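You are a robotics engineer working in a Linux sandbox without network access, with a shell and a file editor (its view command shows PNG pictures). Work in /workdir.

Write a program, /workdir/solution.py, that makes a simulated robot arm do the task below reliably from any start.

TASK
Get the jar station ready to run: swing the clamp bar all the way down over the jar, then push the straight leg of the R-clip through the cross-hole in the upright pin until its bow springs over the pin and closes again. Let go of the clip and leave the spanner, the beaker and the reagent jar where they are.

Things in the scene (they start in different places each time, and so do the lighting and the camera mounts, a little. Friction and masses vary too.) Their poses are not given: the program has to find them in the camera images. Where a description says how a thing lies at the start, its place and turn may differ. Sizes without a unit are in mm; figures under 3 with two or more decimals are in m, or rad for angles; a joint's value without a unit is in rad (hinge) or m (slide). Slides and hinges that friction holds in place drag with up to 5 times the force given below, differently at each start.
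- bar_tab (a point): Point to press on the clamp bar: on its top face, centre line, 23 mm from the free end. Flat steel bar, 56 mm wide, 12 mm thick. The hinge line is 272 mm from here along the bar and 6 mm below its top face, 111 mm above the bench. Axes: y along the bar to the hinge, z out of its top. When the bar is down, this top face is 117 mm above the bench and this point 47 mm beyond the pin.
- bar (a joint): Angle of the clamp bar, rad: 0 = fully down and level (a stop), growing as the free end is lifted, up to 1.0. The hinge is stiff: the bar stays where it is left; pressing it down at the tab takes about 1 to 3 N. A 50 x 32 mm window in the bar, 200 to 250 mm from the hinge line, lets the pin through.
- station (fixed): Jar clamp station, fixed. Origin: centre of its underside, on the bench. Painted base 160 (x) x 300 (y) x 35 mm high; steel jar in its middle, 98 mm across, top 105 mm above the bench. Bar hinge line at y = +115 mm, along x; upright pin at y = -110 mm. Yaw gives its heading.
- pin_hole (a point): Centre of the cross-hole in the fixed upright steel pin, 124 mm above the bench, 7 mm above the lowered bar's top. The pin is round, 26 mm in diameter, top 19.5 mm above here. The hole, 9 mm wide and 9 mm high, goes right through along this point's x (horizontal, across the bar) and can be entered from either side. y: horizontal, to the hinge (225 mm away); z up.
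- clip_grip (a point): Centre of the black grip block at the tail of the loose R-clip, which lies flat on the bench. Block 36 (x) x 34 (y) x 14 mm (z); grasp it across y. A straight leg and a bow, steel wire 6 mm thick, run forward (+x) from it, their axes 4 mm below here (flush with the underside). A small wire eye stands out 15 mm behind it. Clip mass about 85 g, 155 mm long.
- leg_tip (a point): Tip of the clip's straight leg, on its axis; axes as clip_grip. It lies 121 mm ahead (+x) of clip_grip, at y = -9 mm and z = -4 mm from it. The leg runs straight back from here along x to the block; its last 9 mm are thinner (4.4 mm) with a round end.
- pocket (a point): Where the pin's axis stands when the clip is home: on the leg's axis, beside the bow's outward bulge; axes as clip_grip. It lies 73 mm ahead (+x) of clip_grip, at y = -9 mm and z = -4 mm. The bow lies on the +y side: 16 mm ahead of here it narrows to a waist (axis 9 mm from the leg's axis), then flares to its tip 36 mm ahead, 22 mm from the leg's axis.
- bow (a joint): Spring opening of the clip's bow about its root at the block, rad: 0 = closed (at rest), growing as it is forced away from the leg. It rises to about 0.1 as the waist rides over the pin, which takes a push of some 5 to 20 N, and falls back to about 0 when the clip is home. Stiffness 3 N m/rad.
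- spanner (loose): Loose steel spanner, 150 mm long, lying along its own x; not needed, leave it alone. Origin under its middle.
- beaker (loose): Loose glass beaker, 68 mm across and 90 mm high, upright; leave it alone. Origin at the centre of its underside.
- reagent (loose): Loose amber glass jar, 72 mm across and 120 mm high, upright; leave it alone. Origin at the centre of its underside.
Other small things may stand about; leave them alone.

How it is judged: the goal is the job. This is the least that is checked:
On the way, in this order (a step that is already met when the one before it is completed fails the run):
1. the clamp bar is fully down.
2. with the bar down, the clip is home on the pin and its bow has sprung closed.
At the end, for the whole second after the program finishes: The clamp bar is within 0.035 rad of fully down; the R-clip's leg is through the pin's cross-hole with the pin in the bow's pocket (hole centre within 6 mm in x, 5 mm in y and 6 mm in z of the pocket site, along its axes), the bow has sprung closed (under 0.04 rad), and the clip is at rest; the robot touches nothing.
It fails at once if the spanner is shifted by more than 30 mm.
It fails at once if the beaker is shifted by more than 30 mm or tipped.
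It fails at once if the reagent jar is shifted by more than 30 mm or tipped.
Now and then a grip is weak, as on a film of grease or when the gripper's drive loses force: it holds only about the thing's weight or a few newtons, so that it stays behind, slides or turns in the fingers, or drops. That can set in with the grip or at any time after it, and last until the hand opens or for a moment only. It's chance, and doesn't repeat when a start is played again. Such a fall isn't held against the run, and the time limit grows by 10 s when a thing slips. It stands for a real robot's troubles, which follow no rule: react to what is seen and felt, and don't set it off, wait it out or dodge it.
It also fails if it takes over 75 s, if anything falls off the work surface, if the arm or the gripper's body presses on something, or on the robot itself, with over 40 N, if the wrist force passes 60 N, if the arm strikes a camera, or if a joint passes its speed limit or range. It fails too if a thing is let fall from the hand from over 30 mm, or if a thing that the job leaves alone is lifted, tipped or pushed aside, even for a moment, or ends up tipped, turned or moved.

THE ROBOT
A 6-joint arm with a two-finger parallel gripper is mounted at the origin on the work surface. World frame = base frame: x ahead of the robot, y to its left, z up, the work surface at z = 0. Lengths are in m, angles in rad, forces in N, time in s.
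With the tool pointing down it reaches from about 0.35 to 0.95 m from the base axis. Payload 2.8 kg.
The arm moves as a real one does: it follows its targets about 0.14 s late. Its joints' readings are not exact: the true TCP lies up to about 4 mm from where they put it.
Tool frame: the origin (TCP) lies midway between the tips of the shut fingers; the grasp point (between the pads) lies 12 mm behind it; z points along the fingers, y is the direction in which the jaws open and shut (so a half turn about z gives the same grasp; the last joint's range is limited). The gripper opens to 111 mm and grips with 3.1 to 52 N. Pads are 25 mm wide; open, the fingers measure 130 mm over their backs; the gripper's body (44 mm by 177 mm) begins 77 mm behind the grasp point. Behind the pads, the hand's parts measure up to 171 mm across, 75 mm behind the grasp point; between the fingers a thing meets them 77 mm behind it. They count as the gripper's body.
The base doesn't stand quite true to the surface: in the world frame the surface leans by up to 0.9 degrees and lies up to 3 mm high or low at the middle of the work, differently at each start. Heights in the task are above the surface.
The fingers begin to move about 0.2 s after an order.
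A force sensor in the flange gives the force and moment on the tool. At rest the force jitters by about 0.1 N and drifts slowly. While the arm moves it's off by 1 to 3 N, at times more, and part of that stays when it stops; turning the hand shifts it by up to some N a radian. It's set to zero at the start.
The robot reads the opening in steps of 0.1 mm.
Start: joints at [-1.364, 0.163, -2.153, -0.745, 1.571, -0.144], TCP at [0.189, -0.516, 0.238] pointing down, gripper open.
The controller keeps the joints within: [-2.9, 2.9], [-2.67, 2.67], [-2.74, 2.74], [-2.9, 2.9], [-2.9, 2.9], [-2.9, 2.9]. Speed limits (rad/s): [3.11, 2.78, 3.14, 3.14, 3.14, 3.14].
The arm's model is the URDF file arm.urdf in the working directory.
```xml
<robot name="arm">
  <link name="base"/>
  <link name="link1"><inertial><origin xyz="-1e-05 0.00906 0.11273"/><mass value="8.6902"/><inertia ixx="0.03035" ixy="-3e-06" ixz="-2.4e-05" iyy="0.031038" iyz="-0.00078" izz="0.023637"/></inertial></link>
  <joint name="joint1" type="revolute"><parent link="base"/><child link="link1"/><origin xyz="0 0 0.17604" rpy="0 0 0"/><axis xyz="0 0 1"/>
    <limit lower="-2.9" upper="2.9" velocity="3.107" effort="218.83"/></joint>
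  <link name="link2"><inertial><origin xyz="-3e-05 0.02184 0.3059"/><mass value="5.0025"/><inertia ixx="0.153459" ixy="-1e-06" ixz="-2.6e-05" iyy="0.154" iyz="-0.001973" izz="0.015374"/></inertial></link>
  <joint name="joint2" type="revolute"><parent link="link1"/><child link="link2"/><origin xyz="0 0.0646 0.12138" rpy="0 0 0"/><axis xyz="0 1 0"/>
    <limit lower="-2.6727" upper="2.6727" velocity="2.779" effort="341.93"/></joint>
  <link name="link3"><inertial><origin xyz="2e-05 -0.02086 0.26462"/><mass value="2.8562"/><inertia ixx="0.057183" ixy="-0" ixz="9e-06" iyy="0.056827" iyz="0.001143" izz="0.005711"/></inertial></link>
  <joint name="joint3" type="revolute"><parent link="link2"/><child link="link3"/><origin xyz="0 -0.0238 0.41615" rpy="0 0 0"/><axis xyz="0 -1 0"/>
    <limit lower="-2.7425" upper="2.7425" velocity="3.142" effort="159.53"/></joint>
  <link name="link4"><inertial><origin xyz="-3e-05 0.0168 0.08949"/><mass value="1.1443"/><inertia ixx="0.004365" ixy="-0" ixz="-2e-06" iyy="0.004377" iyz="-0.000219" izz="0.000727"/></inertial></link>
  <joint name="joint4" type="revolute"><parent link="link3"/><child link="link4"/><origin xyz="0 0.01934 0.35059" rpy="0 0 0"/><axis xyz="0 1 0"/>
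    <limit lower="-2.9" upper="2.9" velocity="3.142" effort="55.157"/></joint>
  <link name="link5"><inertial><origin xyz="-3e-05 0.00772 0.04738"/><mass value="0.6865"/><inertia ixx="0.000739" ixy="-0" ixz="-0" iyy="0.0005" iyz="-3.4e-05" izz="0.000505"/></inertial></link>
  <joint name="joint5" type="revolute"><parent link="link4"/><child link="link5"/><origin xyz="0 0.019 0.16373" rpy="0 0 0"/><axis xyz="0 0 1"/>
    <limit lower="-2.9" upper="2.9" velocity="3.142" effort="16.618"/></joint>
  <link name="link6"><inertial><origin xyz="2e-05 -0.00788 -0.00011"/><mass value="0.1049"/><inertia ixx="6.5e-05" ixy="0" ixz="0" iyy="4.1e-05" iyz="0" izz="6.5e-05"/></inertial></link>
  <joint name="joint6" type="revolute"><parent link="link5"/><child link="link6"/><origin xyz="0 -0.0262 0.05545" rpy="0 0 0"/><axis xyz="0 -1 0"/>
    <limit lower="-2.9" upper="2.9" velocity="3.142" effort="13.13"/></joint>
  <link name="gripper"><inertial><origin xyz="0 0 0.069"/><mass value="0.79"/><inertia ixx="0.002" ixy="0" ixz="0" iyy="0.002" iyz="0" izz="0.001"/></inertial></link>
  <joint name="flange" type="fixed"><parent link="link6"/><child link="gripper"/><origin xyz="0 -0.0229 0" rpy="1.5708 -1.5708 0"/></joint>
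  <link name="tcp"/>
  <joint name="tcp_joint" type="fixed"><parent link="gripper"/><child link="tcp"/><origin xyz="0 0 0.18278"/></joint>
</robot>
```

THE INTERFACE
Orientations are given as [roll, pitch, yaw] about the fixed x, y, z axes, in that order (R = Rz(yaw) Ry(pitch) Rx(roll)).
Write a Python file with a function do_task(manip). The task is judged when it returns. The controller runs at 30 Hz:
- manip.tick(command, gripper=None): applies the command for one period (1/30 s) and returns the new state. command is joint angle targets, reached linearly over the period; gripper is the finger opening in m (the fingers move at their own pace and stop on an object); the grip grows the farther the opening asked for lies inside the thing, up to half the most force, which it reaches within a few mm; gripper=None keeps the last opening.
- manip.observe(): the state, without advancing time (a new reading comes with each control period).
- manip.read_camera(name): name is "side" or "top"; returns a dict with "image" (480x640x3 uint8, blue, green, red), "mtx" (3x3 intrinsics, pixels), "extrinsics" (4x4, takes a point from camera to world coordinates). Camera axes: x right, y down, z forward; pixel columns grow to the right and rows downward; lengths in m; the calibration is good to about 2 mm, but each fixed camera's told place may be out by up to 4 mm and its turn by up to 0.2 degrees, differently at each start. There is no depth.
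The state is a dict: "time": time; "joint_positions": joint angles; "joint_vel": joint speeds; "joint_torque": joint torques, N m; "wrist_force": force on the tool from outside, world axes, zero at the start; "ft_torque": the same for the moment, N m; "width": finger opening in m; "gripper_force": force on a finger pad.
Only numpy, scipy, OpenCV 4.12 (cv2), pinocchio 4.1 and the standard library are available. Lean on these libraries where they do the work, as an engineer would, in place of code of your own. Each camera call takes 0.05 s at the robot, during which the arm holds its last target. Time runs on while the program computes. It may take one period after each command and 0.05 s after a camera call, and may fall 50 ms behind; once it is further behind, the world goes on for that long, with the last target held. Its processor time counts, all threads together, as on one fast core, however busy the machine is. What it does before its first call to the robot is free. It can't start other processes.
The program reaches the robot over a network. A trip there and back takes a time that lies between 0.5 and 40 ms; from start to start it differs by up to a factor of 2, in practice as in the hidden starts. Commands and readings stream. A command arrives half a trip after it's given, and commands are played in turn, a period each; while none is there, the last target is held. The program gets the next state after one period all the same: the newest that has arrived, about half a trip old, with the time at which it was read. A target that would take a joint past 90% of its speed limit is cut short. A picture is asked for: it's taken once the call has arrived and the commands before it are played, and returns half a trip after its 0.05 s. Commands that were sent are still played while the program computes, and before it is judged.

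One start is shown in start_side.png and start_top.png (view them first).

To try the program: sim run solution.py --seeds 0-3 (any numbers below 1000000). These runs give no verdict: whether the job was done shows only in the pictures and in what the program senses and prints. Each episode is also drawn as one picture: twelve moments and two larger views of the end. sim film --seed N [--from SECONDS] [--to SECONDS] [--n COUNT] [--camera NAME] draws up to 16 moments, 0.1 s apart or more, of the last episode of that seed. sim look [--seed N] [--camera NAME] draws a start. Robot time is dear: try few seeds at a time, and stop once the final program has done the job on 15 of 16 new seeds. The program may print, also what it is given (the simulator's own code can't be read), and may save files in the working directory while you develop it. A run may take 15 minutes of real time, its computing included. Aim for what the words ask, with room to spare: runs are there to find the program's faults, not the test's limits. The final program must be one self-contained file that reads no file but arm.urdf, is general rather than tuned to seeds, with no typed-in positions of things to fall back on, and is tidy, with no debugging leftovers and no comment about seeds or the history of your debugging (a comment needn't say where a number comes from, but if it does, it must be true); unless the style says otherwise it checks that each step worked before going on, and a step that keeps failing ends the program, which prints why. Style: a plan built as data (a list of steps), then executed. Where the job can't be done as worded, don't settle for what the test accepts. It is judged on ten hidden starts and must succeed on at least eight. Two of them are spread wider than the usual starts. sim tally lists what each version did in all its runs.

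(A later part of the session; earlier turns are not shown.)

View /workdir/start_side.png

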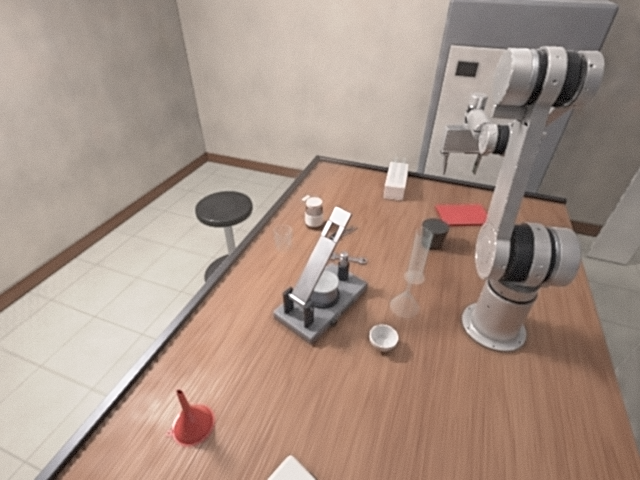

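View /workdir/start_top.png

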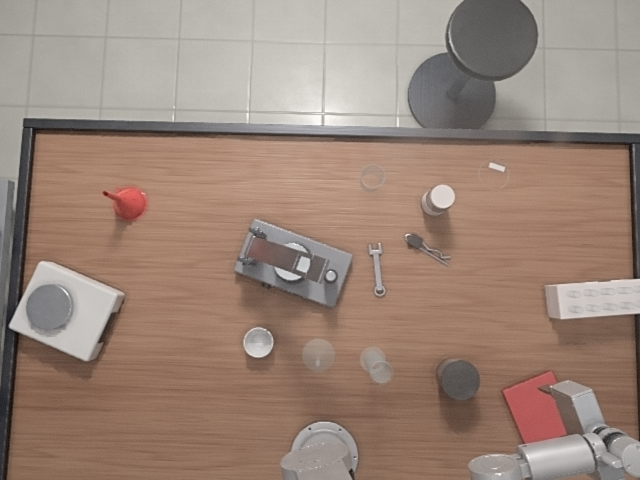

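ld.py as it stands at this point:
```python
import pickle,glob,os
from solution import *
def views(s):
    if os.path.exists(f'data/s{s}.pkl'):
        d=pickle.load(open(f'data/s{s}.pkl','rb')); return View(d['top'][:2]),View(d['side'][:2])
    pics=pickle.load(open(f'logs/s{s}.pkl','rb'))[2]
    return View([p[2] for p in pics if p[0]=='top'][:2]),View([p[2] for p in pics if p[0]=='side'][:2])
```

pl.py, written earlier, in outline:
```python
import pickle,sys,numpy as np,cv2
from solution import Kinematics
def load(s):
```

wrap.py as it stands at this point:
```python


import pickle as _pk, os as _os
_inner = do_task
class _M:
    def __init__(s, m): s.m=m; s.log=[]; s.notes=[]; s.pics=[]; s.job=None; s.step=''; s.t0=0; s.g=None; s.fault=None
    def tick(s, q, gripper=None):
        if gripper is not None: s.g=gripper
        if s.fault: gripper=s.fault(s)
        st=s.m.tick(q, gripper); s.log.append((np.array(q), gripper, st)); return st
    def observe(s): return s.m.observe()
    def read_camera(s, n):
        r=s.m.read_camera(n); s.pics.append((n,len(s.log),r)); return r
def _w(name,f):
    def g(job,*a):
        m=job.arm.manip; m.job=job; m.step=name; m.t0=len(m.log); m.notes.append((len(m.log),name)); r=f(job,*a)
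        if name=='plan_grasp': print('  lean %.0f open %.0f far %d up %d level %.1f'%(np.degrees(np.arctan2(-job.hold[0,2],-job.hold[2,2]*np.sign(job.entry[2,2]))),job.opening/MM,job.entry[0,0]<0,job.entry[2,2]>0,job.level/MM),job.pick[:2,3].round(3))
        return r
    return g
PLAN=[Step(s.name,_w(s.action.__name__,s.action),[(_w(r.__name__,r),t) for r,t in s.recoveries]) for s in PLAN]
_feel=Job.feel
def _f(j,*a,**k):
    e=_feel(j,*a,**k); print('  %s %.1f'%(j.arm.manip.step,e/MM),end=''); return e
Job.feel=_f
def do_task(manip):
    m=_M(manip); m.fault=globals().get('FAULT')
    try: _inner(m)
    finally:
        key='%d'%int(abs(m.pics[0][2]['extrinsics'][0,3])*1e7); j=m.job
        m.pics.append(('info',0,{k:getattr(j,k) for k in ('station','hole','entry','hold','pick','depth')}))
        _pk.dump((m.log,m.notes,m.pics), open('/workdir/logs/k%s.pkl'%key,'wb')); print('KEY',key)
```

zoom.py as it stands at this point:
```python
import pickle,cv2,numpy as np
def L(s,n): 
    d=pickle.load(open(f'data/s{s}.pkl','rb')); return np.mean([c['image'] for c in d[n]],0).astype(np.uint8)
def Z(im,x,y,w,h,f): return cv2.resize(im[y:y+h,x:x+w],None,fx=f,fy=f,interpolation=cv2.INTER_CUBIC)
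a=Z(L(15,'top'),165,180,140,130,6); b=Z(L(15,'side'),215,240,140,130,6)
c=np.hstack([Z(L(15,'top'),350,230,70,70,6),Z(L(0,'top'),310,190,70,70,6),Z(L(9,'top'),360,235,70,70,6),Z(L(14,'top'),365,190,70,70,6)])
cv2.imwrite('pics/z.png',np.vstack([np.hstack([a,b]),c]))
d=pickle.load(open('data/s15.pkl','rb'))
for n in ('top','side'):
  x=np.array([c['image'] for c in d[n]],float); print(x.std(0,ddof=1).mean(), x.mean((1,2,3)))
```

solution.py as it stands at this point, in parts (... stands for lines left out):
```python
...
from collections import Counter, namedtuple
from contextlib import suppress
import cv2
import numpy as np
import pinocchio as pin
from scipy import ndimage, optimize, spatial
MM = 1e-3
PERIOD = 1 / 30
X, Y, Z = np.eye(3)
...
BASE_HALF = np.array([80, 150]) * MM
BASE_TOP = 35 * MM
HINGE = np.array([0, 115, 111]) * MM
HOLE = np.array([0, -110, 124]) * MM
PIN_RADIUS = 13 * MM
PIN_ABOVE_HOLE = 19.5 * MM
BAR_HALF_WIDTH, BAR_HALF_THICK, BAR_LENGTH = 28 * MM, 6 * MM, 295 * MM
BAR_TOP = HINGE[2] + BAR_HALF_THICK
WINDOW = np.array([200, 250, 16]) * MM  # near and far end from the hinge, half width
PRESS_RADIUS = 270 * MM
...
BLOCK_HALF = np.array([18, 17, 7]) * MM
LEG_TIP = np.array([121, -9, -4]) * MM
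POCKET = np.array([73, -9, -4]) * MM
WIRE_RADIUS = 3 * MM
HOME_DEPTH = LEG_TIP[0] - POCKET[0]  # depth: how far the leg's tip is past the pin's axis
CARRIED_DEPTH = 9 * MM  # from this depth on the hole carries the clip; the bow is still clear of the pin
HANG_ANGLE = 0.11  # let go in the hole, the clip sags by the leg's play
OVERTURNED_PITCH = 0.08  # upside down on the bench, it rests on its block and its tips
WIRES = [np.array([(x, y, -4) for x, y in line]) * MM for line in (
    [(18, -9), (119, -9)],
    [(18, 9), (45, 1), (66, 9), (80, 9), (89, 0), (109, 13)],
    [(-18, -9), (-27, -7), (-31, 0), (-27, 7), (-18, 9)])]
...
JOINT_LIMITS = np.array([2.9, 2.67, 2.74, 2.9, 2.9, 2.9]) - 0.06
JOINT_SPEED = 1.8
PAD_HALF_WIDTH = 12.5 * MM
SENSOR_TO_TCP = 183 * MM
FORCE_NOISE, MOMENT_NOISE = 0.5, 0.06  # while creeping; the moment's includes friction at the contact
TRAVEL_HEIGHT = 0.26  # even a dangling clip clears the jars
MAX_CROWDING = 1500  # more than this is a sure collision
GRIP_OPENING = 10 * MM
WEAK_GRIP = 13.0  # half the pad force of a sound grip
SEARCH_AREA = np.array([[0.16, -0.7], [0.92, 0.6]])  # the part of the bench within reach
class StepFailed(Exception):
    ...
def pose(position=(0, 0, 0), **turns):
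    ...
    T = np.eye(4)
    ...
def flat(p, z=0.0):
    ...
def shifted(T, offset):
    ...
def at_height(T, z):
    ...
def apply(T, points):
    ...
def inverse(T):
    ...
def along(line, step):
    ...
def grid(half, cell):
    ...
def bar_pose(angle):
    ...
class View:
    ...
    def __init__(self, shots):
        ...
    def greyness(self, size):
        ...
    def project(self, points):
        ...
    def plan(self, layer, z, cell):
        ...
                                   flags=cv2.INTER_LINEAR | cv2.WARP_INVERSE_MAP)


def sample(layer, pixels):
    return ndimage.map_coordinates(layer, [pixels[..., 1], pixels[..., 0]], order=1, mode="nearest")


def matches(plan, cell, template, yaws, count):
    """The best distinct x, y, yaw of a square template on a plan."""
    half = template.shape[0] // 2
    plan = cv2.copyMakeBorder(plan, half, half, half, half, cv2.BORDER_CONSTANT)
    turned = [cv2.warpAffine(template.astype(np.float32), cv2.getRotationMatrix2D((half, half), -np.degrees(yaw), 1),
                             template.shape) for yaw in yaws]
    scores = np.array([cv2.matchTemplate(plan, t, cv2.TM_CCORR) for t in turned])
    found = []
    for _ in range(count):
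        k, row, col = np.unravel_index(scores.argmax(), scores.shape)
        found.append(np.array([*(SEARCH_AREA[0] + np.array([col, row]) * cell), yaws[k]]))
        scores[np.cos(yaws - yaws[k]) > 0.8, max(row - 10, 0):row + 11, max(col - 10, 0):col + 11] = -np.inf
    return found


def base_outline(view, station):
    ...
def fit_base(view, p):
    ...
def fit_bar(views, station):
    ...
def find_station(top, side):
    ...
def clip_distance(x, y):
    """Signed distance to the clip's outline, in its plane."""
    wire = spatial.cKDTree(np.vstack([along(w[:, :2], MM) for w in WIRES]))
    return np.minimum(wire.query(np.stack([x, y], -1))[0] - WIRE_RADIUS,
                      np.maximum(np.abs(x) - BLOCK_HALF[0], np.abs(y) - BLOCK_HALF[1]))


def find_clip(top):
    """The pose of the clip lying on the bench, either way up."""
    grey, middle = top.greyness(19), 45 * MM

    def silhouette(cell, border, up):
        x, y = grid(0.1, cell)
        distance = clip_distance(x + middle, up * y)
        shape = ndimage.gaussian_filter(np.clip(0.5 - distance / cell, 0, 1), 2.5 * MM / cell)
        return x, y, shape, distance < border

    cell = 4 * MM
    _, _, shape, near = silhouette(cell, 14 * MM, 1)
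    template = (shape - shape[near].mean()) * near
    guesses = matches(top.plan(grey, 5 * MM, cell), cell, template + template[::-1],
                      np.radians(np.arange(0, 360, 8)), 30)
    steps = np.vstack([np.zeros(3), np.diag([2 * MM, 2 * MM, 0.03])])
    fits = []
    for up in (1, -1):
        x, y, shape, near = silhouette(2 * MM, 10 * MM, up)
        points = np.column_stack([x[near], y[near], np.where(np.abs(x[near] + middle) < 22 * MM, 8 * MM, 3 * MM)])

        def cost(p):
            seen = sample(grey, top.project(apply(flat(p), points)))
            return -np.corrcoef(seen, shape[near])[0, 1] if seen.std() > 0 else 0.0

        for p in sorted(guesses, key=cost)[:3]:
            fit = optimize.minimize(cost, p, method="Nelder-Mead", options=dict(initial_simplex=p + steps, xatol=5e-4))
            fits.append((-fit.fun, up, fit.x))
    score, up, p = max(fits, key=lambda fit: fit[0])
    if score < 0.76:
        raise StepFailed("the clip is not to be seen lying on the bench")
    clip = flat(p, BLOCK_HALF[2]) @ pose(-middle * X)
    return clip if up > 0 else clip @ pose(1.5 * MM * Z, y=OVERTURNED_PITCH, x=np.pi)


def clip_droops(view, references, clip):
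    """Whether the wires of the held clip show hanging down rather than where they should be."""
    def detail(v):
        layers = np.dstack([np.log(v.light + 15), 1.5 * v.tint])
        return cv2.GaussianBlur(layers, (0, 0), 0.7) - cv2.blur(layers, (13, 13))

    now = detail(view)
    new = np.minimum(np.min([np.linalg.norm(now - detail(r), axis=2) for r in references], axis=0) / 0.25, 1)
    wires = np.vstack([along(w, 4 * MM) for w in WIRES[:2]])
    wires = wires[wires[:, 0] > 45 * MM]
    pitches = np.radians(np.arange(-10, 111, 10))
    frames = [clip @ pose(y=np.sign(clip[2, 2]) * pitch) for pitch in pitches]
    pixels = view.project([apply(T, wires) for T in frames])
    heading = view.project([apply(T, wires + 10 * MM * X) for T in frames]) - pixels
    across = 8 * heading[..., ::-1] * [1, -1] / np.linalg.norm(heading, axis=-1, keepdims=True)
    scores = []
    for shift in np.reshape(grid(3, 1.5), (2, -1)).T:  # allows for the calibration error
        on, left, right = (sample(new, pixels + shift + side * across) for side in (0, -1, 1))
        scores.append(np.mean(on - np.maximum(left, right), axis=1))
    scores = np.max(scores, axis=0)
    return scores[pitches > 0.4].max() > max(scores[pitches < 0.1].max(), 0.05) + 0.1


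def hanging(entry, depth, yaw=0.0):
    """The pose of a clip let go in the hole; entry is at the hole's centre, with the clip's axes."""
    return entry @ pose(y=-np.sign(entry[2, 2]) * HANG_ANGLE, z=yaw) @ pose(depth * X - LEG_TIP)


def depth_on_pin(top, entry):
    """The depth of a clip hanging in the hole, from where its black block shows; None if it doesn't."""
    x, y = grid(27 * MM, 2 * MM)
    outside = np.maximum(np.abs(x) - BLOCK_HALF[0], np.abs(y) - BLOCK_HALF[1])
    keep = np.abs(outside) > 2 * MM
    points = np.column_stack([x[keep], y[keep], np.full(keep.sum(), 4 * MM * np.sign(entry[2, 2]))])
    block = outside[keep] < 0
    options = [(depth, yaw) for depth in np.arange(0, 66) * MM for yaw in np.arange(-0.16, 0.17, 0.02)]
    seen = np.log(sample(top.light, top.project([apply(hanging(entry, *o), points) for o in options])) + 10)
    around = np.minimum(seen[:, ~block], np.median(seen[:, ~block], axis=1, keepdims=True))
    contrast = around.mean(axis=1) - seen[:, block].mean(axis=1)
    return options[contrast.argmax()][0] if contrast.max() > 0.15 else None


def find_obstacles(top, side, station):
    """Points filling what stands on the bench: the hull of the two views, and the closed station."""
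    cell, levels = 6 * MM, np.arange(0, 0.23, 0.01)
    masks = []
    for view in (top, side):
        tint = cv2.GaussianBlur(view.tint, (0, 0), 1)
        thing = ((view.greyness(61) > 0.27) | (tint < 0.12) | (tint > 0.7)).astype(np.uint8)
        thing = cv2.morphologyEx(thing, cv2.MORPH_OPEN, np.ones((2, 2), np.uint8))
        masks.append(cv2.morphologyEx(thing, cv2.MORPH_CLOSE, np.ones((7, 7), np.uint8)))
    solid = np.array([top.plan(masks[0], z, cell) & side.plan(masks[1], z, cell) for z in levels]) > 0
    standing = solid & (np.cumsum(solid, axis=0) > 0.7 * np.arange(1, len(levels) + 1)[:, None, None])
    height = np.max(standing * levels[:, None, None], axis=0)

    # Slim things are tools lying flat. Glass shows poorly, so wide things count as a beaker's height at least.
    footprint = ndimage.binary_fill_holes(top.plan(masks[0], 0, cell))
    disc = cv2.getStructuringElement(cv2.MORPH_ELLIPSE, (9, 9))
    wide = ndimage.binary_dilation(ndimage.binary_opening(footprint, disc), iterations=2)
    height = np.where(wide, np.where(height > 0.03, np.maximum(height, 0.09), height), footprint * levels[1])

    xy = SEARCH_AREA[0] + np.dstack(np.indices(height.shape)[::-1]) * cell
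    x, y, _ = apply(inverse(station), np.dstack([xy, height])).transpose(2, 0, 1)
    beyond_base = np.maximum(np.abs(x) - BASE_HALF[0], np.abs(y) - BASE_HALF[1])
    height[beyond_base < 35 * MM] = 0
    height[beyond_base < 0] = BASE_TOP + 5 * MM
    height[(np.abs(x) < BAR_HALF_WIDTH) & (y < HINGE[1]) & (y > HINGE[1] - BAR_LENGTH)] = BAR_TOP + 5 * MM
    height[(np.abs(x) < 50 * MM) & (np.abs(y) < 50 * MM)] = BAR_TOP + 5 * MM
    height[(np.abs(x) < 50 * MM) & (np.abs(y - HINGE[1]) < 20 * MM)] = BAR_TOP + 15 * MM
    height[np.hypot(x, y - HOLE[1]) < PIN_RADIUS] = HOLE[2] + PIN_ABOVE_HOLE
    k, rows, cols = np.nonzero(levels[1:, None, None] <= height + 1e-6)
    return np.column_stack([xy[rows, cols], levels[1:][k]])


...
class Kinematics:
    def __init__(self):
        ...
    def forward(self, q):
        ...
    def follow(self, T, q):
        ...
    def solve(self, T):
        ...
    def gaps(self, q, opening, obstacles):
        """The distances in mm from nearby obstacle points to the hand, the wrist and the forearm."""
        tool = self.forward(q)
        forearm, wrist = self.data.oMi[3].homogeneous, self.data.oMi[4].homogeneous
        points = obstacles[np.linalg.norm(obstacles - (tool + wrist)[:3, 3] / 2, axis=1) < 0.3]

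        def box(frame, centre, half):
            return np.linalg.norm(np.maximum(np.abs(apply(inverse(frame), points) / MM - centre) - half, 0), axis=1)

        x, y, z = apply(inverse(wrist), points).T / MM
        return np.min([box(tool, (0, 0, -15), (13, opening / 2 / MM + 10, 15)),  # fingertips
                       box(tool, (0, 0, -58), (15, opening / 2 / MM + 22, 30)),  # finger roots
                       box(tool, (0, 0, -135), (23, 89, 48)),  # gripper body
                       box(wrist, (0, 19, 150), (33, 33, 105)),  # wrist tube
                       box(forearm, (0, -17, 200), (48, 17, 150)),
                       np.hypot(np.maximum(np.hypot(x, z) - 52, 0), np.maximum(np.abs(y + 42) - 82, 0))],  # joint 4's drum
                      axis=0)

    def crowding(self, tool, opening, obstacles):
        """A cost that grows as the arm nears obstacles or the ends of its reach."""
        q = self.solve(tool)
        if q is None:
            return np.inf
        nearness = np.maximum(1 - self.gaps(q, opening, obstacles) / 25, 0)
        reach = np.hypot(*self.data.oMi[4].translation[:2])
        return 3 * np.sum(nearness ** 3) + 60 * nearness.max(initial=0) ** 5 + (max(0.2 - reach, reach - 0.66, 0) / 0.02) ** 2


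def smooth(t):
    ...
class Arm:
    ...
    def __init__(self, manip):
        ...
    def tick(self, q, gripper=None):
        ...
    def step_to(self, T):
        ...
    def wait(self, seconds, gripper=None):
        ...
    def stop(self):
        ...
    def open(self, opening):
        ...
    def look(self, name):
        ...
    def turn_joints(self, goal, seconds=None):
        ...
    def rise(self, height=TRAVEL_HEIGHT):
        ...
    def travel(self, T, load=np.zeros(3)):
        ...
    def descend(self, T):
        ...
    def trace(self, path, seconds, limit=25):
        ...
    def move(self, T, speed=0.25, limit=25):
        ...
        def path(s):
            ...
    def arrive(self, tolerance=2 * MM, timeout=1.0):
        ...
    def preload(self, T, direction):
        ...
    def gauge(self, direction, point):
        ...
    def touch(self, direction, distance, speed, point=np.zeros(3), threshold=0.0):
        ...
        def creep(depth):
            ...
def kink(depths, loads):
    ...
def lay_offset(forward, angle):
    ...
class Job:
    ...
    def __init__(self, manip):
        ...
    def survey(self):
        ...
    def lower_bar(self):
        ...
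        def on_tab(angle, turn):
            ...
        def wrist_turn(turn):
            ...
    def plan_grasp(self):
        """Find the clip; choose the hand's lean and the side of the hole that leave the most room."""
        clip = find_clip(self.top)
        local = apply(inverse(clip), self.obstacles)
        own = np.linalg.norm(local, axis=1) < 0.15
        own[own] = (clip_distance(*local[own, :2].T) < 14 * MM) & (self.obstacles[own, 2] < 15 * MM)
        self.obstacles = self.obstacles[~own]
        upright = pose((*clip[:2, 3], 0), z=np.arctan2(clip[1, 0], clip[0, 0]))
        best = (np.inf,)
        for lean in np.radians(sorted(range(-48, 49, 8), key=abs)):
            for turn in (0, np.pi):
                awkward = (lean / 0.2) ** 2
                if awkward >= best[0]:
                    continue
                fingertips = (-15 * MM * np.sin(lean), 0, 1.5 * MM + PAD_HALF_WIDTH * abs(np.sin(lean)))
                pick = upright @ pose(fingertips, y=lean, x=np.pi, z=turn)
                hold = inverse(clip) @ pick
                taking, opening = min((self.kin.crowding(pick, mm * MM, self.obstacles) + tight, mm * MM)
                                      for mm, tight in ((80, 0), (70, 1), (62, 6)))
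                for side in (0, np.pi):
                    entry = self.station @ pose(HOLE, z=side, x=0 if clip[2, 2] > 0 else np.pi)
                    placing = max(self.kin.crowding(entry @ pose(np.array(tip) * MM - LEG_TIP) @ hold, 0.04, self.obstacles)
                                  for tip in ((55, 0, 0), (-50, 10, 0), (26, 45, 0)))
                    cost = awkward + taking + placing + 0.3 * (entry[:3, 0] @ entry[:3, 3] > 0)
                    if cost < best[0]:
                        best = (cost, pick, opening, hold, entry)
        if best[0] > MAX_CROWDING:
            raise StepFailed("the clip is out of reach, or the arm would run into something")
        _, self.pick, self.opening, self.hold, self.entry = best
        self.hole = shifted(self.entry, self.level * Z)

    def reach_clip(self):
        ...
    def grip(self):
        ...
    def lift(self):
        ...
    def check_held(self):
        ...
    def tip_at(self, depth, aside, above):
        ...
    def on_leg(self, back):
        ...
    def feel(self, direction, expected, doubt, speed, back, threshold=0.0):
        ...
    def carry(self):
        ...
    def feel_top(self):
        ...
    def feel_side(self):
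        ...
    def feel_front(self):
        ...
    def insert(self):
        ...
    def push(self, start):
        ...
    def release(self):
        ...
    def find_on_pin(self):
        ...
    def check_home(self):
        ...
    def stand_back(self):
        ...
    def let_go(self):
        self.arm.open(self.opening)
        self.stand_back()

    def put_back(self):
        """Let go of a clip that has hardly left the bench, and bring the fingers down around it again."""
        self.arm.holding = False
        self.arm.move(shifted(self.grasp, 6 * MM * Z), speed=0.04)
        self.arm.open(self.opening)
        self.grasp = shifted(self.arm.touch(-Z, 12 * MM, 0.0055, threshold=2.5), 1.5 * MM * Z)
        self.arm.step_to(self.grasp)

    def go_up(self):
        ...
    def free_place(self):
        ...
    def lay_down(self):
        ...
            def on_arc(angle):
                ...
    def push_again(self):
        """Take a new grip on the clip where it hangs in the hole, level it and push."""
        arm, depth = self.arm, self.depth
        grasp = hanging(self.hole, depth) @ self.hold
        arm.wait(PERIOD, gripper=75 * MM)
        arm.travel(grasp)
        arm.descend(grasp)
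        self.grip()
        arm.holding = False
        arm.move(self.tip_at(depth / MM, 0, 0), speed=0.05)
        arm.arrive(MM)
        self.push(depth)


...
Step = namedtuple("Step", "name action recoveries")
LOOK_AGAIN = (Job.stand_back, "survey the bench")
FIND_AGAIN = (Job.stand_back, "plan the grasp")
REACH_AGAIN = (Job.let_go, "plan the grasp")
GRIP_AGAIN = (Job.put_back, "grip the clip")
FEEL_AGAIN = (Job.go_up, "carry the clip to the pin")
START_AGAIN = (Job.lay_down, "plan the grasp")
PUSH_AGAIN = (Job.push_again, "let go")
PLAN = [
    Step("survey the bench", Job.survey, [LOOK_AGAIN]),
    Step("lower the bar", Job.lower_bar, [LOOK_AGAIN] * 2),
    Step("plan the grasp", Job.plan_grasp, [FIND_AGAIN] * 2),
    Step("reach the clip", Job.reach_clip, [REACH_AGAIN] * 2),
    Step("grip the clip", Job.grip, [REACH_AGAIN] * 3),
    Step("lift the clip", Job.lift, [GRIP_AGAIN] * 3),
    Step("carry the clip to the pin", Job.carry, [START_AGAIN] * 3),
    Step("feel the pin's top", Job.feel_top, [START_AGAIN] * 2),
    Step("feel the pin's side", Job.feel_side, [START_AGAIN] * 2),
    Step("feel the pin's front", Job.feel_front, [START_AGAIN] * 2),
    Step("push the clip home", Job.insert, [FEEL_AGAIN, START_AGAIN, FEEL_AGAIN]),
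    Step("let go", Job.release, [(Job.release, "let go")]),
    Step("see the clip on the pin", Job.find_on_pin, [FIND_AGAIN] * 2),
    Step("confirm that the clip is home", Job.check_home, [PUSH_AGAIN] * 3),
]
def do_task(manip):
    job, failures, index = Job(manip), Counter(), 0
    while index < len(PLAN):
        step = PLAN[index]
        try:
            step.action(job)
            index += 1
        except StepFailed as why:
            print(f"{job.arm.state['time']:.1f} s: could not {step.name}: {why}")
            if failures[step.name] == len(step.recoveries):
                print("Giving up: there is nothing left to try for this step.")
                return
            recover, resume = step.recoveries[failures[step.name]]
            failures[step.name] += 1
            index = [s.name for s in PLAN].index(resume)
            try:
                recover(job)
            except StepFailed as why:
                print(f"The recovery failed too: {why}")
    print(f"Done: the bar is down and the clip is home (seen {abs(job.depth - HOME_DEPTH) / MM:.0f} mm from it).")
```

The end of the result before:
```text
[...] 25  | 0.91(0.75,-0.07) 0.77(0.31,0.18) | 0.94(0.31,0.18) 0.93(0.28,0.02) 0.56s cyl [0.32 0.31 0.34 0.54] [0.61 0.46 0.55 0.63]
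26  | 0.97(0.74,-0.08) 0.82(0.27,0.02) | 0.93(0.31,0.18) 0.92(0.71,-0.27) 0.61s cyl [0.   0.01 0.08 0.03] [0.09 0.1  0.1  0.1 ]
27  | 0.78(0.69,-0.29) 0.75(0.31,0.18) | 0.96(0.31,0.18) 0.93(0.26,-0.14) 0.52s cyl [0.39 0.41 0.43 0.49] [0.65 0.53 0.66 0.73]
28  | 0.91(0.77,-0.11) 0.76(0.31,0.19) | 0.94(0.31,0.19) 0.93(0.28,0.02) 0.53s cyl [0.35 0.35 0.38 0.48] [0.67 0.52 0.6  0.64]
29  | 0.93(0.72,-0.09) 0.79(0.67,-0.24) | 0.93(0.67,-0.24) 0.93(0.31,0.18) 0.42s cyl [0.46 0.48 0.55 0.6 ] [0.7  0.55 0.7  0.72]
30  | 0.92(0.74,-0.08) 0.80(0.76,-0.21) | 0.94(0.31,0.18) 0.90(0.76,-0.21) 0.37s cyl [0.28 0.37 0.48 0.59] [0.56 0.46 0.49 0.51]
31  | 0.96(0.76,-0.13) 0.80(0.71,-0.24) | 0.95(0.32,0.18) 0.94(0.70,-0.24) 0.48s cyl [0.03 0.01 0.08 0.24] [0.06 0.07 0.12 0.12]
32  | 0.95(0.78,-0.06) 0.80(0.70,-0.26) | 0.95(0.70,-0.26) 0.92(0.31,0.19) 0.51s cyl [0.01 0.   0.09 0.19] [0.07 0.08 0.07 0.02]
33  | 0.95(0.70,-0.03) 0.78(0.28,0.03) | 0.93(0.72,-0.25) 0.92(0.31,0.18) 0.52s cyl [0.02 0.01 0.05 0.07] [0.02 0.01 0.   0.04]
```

```bash
cd /workdir; python3 - <<'E'
s=open('solution.py').read()
def rep(a,b):
    global s
    assert s.count(a)==1,(a,s.count(a)); s=s.replace(a,b)
def between(a,b,new):
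    global s
    i=s.index(a); j=s.index(b,i); s=s[:i]+new+s[j:]
rep("# Robot.\n",'''# Upright vessels: radius at the rim, height, radius at the foot, and whether the top is open.
Vessel = namedtuple("Vessel", "radius height foot open")
BEAKER = Vessel(34 * MM, 90 * MM, 28 * MM, True)
REAGENT = Vessel(36 * MM, 120 * MM, 36 * MM, False)

# Robot.
''')
between("def depth_on_pin","def find_obstacles",'''def depth_on_pin(top, entry):
    """The depth of a clip hanging in the hole, from its dark block and bright wires; None if it is not there."""
    outline = np.array([[[np.roll([sign * (BLOCK_HALF[axis] + offset), t], axis) for t in np.linspace(-12, 12, 7) * MM]
                         for axis in (0, 1) for sign in (-1, 1)] for offset in (-4.5 * MM, 4.5 * MM)])
    outline = np.insert(outline, 2, BLOCK_HALF[2] * np.sign(entry[2, 2]), axis=-1)
    options = [(depth, yaw) for depth in np.arange(0, 66) * MM for yaw in np.arange(-0.16, 0.17, 0.02)]
    frames = [hanging(entry, *option) for option in options]
    light, pixels = np.log(top.light + 10), top.project([apply(T, outline) for T in frames])
    step = sum(np.maximum(np.diff(sample(layer, pixels), axis=1), 0) for layer in (light, top.tint))
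    ridge = sample(light - cv2.GaussianBlur(light, (0, 0), 2.5),
                   top.project([apply(T, wire_points(24 * MM)) for T in frames]))
    scores = np.minimum(step, 0.4).mean(axis=(1, 2, 3)) + np.clip(ridge, -0.15, 0.15).mean(axis=1)
    return options[scores.argmax()][0] if scores.max() > 0.25 else None


def find_vessel(top, grey, vessel, plausible):
    """The x, y of a vessel, from its silhouette in the top view; None if nothing plausible fits."""
    cell = 4 * MM
    x, y = grid(0.07, cell)
    distance = np.hypot(x, y) - vessel.radius
    inner, rim = (distance < 2 * MM) & (distance > -14 * MM), (distance > 8 * MM) & (distance < 20 * MM)
    plan = top.plan(np.minimum(grey, 0.3) if vessel.open else grey, vessel.height / 2, cell)
    guesses = [p[:2] for p in matches(plan, cell, inner / inner.sum() - rim / rim.sum(), np.zeros(1), 40)]
    patch = np.dstack([x, y])[distance < 26 * MM]
    scales = (top.eye[2] - vessel.height / 2) / (top.eye[2] - np.linspace(0, vessel.height, 4)[:, None])
    radii = np.linspace(vessel.foot, vessel.radius, 4)[:, None] * scales

    def cost(p):
        outside = np.linalg.norm(patch - ((p - top.eye[:2]) * (scales - 1))[:, None], axis=2) - radii
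        shape = np.clip(0.5 - outside.min(axis=0) / (8 * MM), 0, 1)
        if vessel.open:  # the bench shows through the mouth
            shape -= 0.8 * np.clip(0.5 - outside.max(axis=0) / (10 * MM), 0, 1)
        return -correlation(sample(grey, top.project(np.insert(p + patch, 2, vessel.height / 2, axis=1))), shape)

    fits = [refine(cost, p, [4 * MM, 4 * MM]) for p in sorted(filter(plausible, guesses), key=cost)[:5]]
    score, p = max(fits, key=lambda fit: fit[0], default=(0, None))
    return p if score > 0.7 else None


''')
between("def find_obstacles","    xy = SEARCH_AREA",'''def hull_heights(top, side, cell, levels):
    """A height map of whatever shows against the bench in both views."""
    masks = []
    for view, faintest in ((top, 0.27), (side, 0.2)):
        tint = cv2.GaussianBlur(view.tint, (0, 0), 1)
        thing = ((view.greyness(61) > faintest) | (tint < 0.12) | (tint > 0.7)).astype(np.uint8)
        thing = cv2.morphologyEx(thing, cv2.MORPH_OPEN, np.ones((2, 2), np.uint8))
        masks.append(cv2.morphologyEx(thing, cv2.MORPH_CLOSE, np.ones((7, 7), np.uint8)))
    solid = np.array([top.plan(masks[0], z, cell) & side.plan(masks[1], z, cell) for z in levels]) > 0
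    standing = solid & (np.cumsum(solid, axis=0) > 0.7 * np.arange(1, len(levels) + 1)[:, None, None])
    height = np.max(standing * levels[:, None, None], axis=0)
    # Slim things are tools lying flat, whatever stands behind them in the side view.
    footprint = top.plan(masks[0], 0, cell) > 0
    disc = cv2.getStructuringElement(cv2.MORPH_ELLIPSE, (9, 9))
    wide = ndimage.binary_dilation(ndimage.binary_opening(ndimage.binary_fill_holes(footprint), disc), iterations=2)
    return np.maximum(wide * height, footprint * levels[1])


def find_obstacles(top, side, station):
    """Points filling what stands on the bench: models of the vessels and the closed station, the hull elsewhere."""
    cell, levels = 6 * MM, np.arange(0, 0.23, 0.01)
    height = hull_heights(top, side, cell, levels)
    xy = SEARCH_AREA[0] + np.dstack(np.indices(height.shape)[::-1]) * cell
    grey, bench_light = top.greyness(61), np.median(top.plan(top.light, 0, cell))

    def glassy(p):
        return sample(grey, top.project([(*p, BEAKER.height / 2)]))[0] < 0.45

    def white_capped(p):
        cap = top.project([(*p, REAGENT.height)])
        tall = height[np.linalg.norm(xy - p, axis=2) < 15 * MM].max(initial=0) > 0.9 * REAGENT.height
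        return tall and sample(grey, cap)[0] > 0.8 and sample(top.light, cap)[0] > 1.2 * bench_light

    for vessel, plausible in ((REAGENT, white_capped), (BEAKER, glassy)):
        p = find_vessel(top, grey, vessel, plausible)
        if p is not None:
            behind = p + (p - top.eye[:2]) * vessel.height / (top.eye[2] - vessel.height)
            for centre in (p, behind):  # the hull takes the bench hidden by the vessel to be part of it
                height[np.linalg.norm(xy - centre, axis=2) < vessel.radius + 14 * MM] = 0
            height[np.linalg.norm(xy - p, axis=2) < vessel.radius + 4 * MM] = vessel.height

''')
rep('''    xy = SEARCH_AREA[0] + np.dstack(np.indices(height.shape)[::-1]) * cell
    x, y, _ = apply''','''    x, y, _ = apply''')
rep("    height[beyond_base < 35 * MM] = 0\n","    height[(beyond_base < 35 * MM) & ~modelled] = 0\n")
rep("    for vessel, plausible in ((REAGENT","    modelled = np.zeros(height.shape, bool)\n    for vessel, plausible in ((REAGENT")
rep("            height[np.linalg.norm(xy - p, axis=2) < vessel.radius + 4 * MM] = vessel.height\n","""            inside = np.linalg.norm(xy - p, axis=2) < vessel.radius + 4 * MM
            height[inside] = vessel.height
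            modelled |= inside
""")
rep("                height[np.linalg.norm(xy - centre, axis=2) < vessel.radius + 14 * MM] = 0","                height[(np.linalg.norm(xy - centre, axis=2) < vessel.radius + 14 * MM) & ~modelled] = 0")
rep("= BAR_TOP + 5 * MM\n    height[(np.abs(x) < 50 * MM) & (np.abs(y) < 50 * MM)] = BAR_TOP + 5 * MM\n","= BAR_TOP + 5 * MM\n    height[np.hypot(x, y) < 50 * MM] = BAR_TOP + 5 * MM  # jar\n")
rep("< 20 * MM)] = BAR_TOP + 15 * MM\n","< 20 * MM)] = BAR_TOP + 15 * MM  # hinge posts\n")
rep("def matches(",'''def correlation(seen, shape):
    return np.corrcoef(seen, shape)[0, 1] if seen.std() > 0 else 0.0


def refine(cost, p, steps):
    """The negated cost and the parameters at the minimum next to p."""
    simplex = p + np.vstack([np.zeros(len(p)), np.diag(steps)])
    fit = optimize.minimize(cost, p, method="Nelder-Mead", options=dict(initial_simplex=simplex, xatol=5e-4, fatol=1e-3))
    return -fit.fun, fit.x


def matches(''')
rep("    steps = np.vstack([np.zeros(3), np.diag([2 * MM, 2 * MM, 0.03])])\n","")
between("            seen = sample(grey, top.project(apply(flat(p), points)))","    if score < 0.76",'''            return -correlation(sample(grey, top.project(apply(flat(p), points))), shape[near])

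        fits += [(*refine(cost, p, [2 * MM, 2 * MM, 0.03]), up) for p in sorted(guesses, key=cost)[:3]]
    score, p, up = max(fits, key=lambda fit: fit[0])
''')
rep('''    wires = np.vstack([along(w, 4 * MM) for w in WIRES[:2]])
    wires = wires[wires[:, 0] > 45 * MM]
''','''    wires = wire_points(45 * MM)
''')
rep("def find_clip(top):",'''def wire_points(start):
    """Points on the leg and the bow, from a distance ahead of the block's centre."""
    points = np.vstack([along(w, 4 * MM) for w in WIRES])
    return points[points[:, 0] > start]


def find_clip(top):''')
rep('''        return np.min([box(tool''','''        drum = np.hypot(np.maximum(np.hypot(x, z) - 52, 0), np.maximum(np.abs(y + 42) - 82, 0))  # joint 4's housing
        return np.min([box(tool''')
between("                       np.hypot(np.maximum(np.hypot(x, z) - 52","\n    def crowding","                       drum], axis=0)\n")
rep("        return 3 * np.sum(nearness ** 3) + 60 * nearness.max(initial=0) ** 5 + (max(0.2 - reach, reach - 0.66, 0) / 0.02) ** 2","        strain = max(0.2 - reach, reach - 0.66, 0) / 0.02\n        return 3 * np.sum(nearness ** 3) + 60 * nearness.max(initial=0) ** 5 + strain ** 2")
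rep('''                    placing = max(self.kin.crowding(entry @ pose(np.array(tip) * MM - LEG_TIP) @ hold, 0.04, self.obstacles)
                                  for tip in ((55, 0, 0), (-50, 10, 0), (26, 45, 0)))
''','''                    placing = max(self.kin.crowding(entry @ pose(tip - LEG_TIP) @ hold, 40 * MM, self.obstacles)
                                  for tip in np.array([(55, 0, 0), (-50, 10, 0), (26, 45, 0)]) * MM)
''')
rep('''            try:
                recover(job)
            except StepFailed as why:
                print(f"The recovery failed too: {why}")
''','''            try:
                recover(job)
            except StepFailed as why:
                print(f"Giving up: the recovery failed too: {why}")
                return
''')
rep('''        self.grip()
        arm.holding = False
        arm.move(self.tip_at(depth / MM, 0, 0), speed=0.05)
        arm.arrive(MM)
        self.push(depth)
''','''        with suppress(StepFailed):  # the hole carries the clip, and the next look tells how far it got
            self.grip()
            arm.move(self.tip_at(depth / MM, 0, 0), speed=0.05)
            arm.arrive(MM)
            self.push(depth)
''')
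rep('''        self.arm.open(self.opening)
        self.grasp = shifted(self.arm.touch(-Z, 12 * MM''','''        self.arm.open(self.opening)
        self.grasp = shifted(self.arm.touch(-Z, 14 * MM''')
open('solution.py','w').write(s)
E
awk 'length>120' solution.py; cat > tg.py <<'E'
from ld import *
import solution,time
class M:
    def observe(s): return pickle.load(open('data/s0.pkl','rb'))['s']
fv=find_vessel; out=[]
def w(*a):
    p=fv(*a); out.append(None if p is None else p.round(2)); return p
solution.find_vessel=w
def who(j,T,o):
    q=j.kin.solve(T); g=j.kin.gaps(q,o,j.obstacles); P=j.obstacles[np.linalg.norm(j.obstacles-(T+j.kin.data.oMi[4].homogeneous)[:3,3]/2,axis=1)<.3]; return ('%.0f'%g.min())+(str(P[g.argmin()].round(2)) if g.min()<16 else '') if len(g) else '-'
ims=[]
for s in range(34):
    j=Job(M()); j.top,j.side=views(s); t=time.process_time(); j.station,_=find_station(j.top,j.side); j.obstacles=find_obstacles(j.top,j.side,j.station); t1=time.process_time(); j.plan_grasp()
    print(s,*out[-2:],'lean %.0f open %.0f far %d up %d'%(np.degrees(np.arctan2(-j.hold[0,2],-j.hold[2,2])),j.opening/MM,j.entry[0,0]<0,j.entry[2,2]>0),who(j,j.pick,j.opening),[who(j,j.tip_at(*x),.04) for x in ((48,0,0),(-36,22,11),(26,40,10))],'%.2f %.2f'%(t1-t,time.process_time()-t1))
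    H=np.zeros((128,190),np.uint8); O=j.obstacles; r,c=np.round((.92-O[:,0])/.006).astype(int),np.round((.5-O[:,1])/.006).astype(int); k=(r>=0)&(r<128)&(c>=0)&(c<190); np.maximum.at(H,(r[k],c[k]),(O[k,2]*1100+20).clip(0,255).astype(np.uint8))
    im=cv2.applyColorMap(cv2.resize(H,(316,213),interpolation=0),cv2.COLORMAP_TURBO); cv2.circle(im,(int((.5-j.pick[1,3])/.0036),int((.92-j.pick[0,3])/.0036)),4,(255,255,255)); cv2.putText(im,str(s),(3,30),0,.6,(255,255,255)); ims.append(im)
ims+=[ims[0]*0]*2
cv2.imwrite('pics/z.png',np.vstack([np.hstack(ims[i:i+6]) for i in range(0,36,6)]))
from pl import load
for s in (12,25,27,31,23):
    _,_,p=load(s); T=[x[2] for x in p if x[0]=='top']; print(s,depth_on_pin(View(T[2:4]),p[-1][2]['entry']))
E
python3 tg.py
```

View /workdir/pics/z.png

```text
    fit = optimize.minimize(cost, p, method="Nelder-Mead", options=dict(initial_simplex=simplex, xatol=5e-4, fatol=1e-3))
    lines = [((s * w, -a), (s * w, -b)) for s in (-1, 1) for w, a, b in ((width, 20 * MM, BAR_LENGTH), (half, near, far))]
0 [ 0.69 -0.27] [ 0.8  -0.12] lean 0 open 80 far 1 up 1 35 ['33', '114', '56'] 1.08 0.47
1 [ 0.65 -0.28] [ 0.76 -0.07] lean -8 open 80 far 1 up 1 20 ['32', '87', '54'] 0.50 0.53
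2 [ 0.69 -0.29] [ 0.78 -0.08] lean -0 open 80 far 1 up 1 55 ['33', '112', '56'] 1.02 0.40
3 [ 0.73 -0.27] [ 0.74 -0.04] lean -0 open 80 far 1 up 1 23 ['32', '43', '44'] 0.48 0.37
4 [0.31 0.18] [ 0.77 -0.1 ] lean -0 open 80 far 1 up 1 21 ['32', '113', '56'] 0.48 0.39
5 [0.31 0.18] [ 0.77 -0.07] lean -8 open 80 far 1 up 1 20 ['31', '80', '55'] 0.63 0.51
6 [0.31 0.18] [ 0.81 -0.1 ] lean 16 open 80 far 0 up 1 23 ['40', '52', '45'] 0.99 1.13
7 [ 0.73 -0.28] [ 0.74 -0.13] lean -0 open 80 far 1 up 1 58 ['32', '114', '56'] 0.58 0.33
8 [0.31 0.18] [ 0.73 -0.05] lean 16 open 80 far 0 up 1 14[ 0.55 -0.02  0.12] ['36', '83', '46'] 0.52 0.99
9 [ 0.68 -0.27] [ 0.81 -0.1 ] lean -0 open 80 far 1 up 1 10[ 0.28 -0.15  0.22] ['32', '114', '56'] 0.51 1.07
10 [ 0.7  -0.22] [ 0.78 -0.08] lean 40 open 80 far 0 up 1 10[ 0.28 -0.14  0.22] ['33', '87', '44'] 0.48 1.97
11 [ 0.74 -0.27] [ 0.74 -0.11] lean -0 open 80 far 1 up 1 55 ['32', '114', '56'] 0.54 0.40
12 [ 0.71 -0.29] [ 0.78 -0.1 ] lean -16 open 80 far 0 up 1 9[ 0.27 -0.15  0.22] ['29', '28', '32'] 0.51 1.00
13 [ 0.71 -0.31] [ 0.77 -0.12] lean 40 open 70 far 1 up 1 0[ 0.75 -0.15  0.09] ['33', '54', '52'] 0.55 1.68
14 [ 0.72 -0.32] [ 0.76 -0.04] lean 24 open 80 far 1 up 1 17 ['37', '112', '61'] 0.55 0.91
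15 [ 0.69 -0.27] [ 0.71 -0.07] lean -8 open 80 far 1 up 1 15[ 0.27 -0.14  0.22] ['31', '105', '55'] 0.69 0.60
16 [0.31 0.18] [ 0.8  -0.09] lean 0 open 70 far 1 up 1 0[ 0.47 -0.33  0.01] ['33', '114', '56'] 0.52 1.04
17 [ 0.67 -0.28] [ 0.77 -0.12] lean -16 open 80 far 1 up 1 49 ['30', '115', '55'] 0.64 0.60
18 [ 0.68 -0.3 ] [ 0.75 -0.13] lean 0 open 80 far 0 up 1 56 ['32', '98', '42'] 0.78 0.71
19 [0.31 0.18] [ 0.76 -0.1 ] lean -0 open 80 far 1 up 1 47 ['32', '113', '55'] 0.57 0.33
20 [ 0.71 -0.3 ] [ 0.73 -0.06] lean 0 open 80 far 1 up 1 44 ['32', '54', '56'] 1.09 0.80
21 [0.32 0.19] [ 0.79 -0.11] lean 24 open 80 far 1 up 1 21 ['40', '98', '64'] 1.10 1.17
22 [ 0.7  -0.23] [ 0.72 -0.07] lean 16 open 80 far 1 up 1 27 ['36', '43', '50'] 0.56 0.77
23 [0.27 0.41] [ 0.74 -0.08] lean -8 open 80 far 1 up 1 21 ['36', '104', '59'] 0.54 0.60
24 [ 0.66 -0.27] [ 0.74 -0.04] lean 0 open 80 far 1 up 1 19 ['33', '113', '56'] 1.11 0.81
25 [ 0.72 -0.3 ] [ 0.75 -0.08] lean 0 open 80 far 1 up 1 45 ['32', '81', '56'] 1.10 0.84
26 [ 0.71 -0.27] [ 0.74 -0.08] lean -0 open 80 far 1 up 1 60 ['32', '44', '56'] 1.14 0.59
27 [ 0.69 -0.29] [ 0.71 -0.07] lean 48 open 62 far 1 up 1 0[ 0.66 -0.27  0.08] ['30', '64', '46'] 0.92 2.18
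28 [0.31 0.18] [ 0.77 -0.11] lean -40 open 70 far 1 up 1 4[0.6  0.15 0.09] ['32', '114', '56'] 1.06 2.34
29 [ 0.67 -0.24] [ 0.72 -0.09] lean -40 open 80 far 1 up 1 22 ['32', '114', '56'] 0.58 2.02
30 [0.31 0.18] [ 0.74 -0.08] lean 16 open 80 far 1 up 1 4[ 0.71 -0.11  0.09] ['37', '75', '59'] 1.02 2.07
31 [ 0.7  -0.24] [ 0.76 -0.13] lean -0 open 80 far 1 up 1 63 ['32', '114', '56'] 0.80 0.61
32 [ 0.7  -0.26] [ 0.78 -0.06] lean 0 open 80 far 1 up 1 49 ['32', '112', '56'] 1.03 0.61
33 [ 0.72 -0.25] [ 0.7  -0.03] lean 0 open 80 far 1 up 1 42 ['34', '79', '56'] 1.09 0.71
12 0.043000000000000003
25 0.018000000000000002
27 0.051000000000000004
31 0.049
23 None
```

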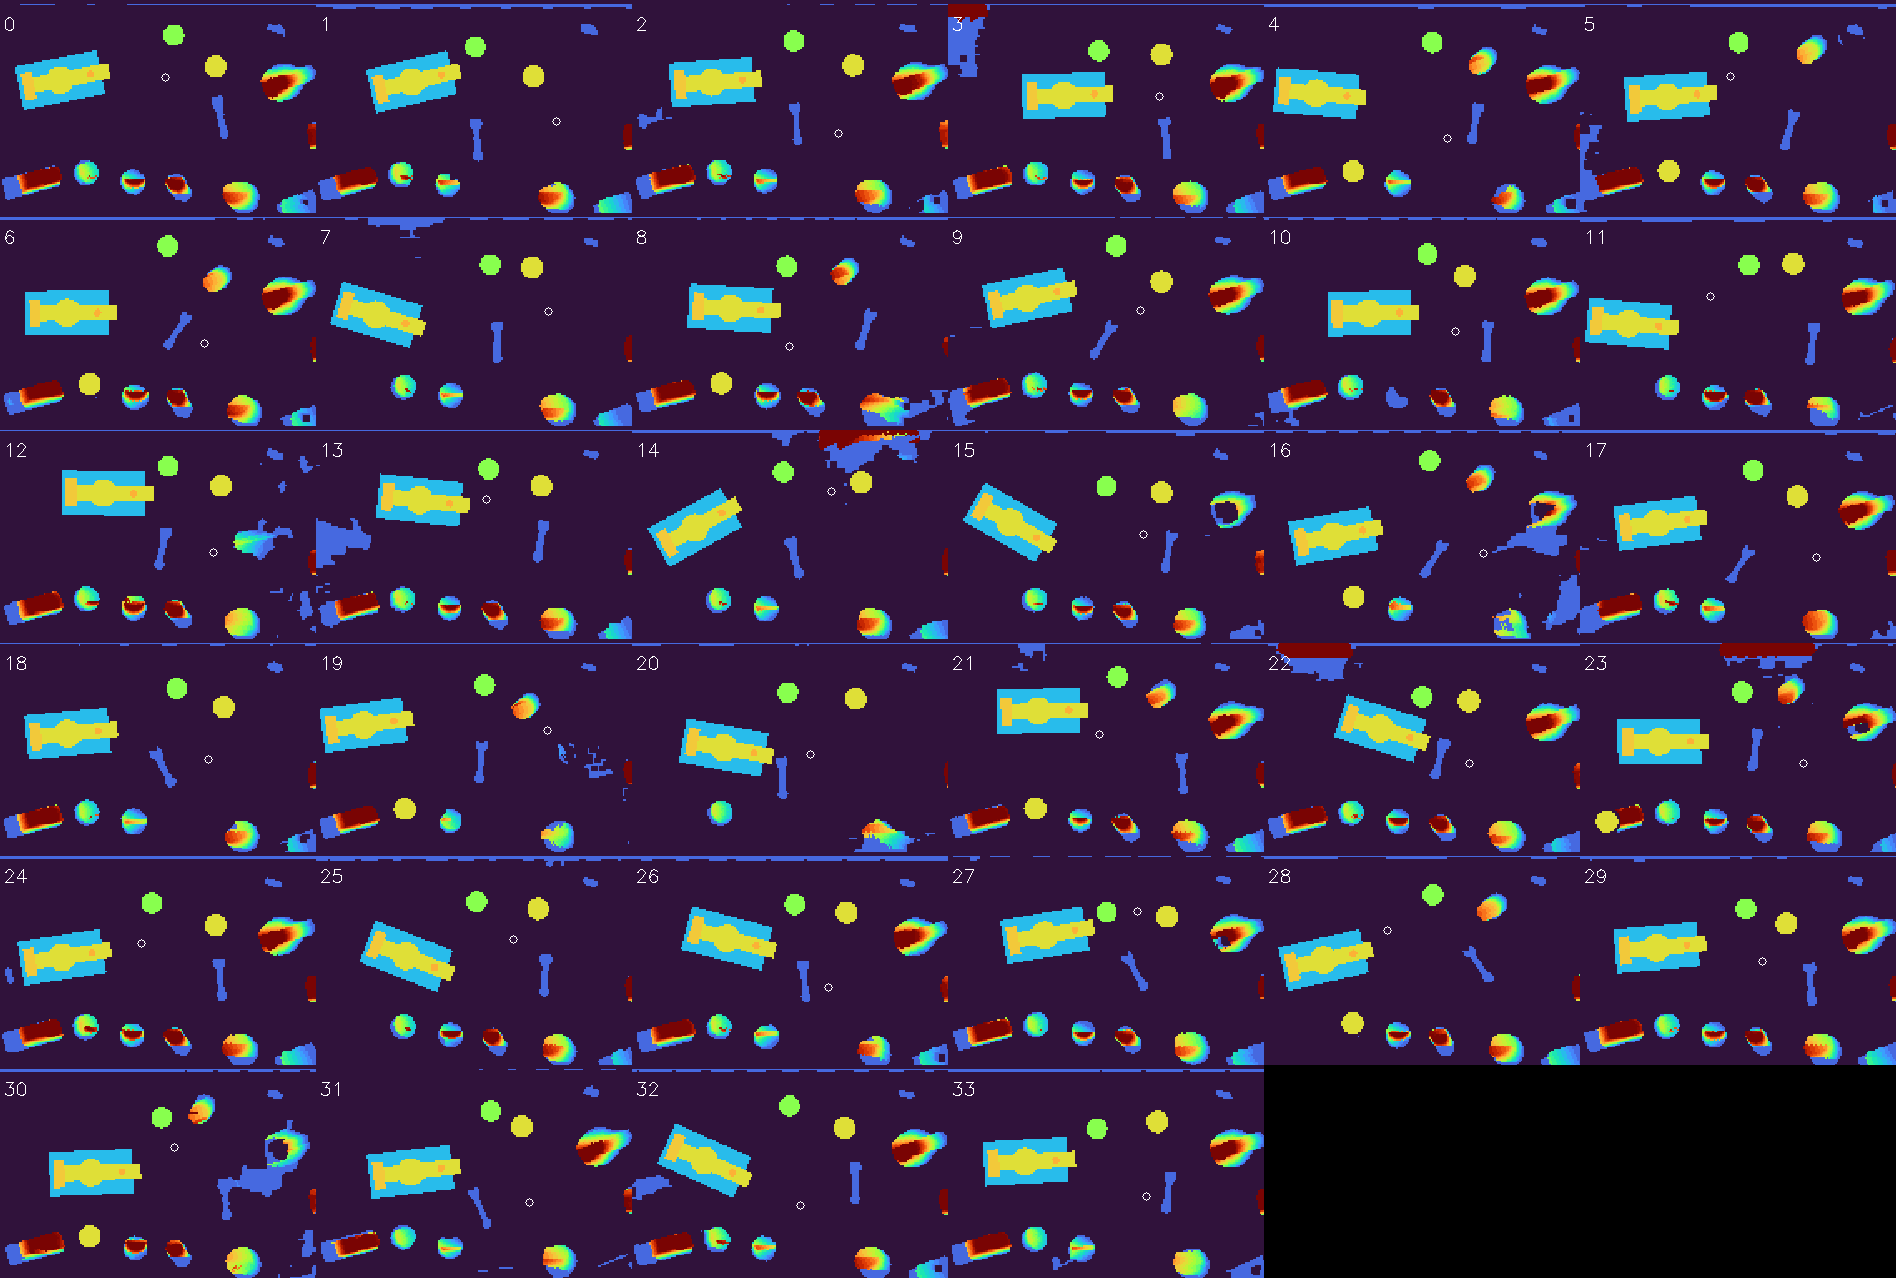

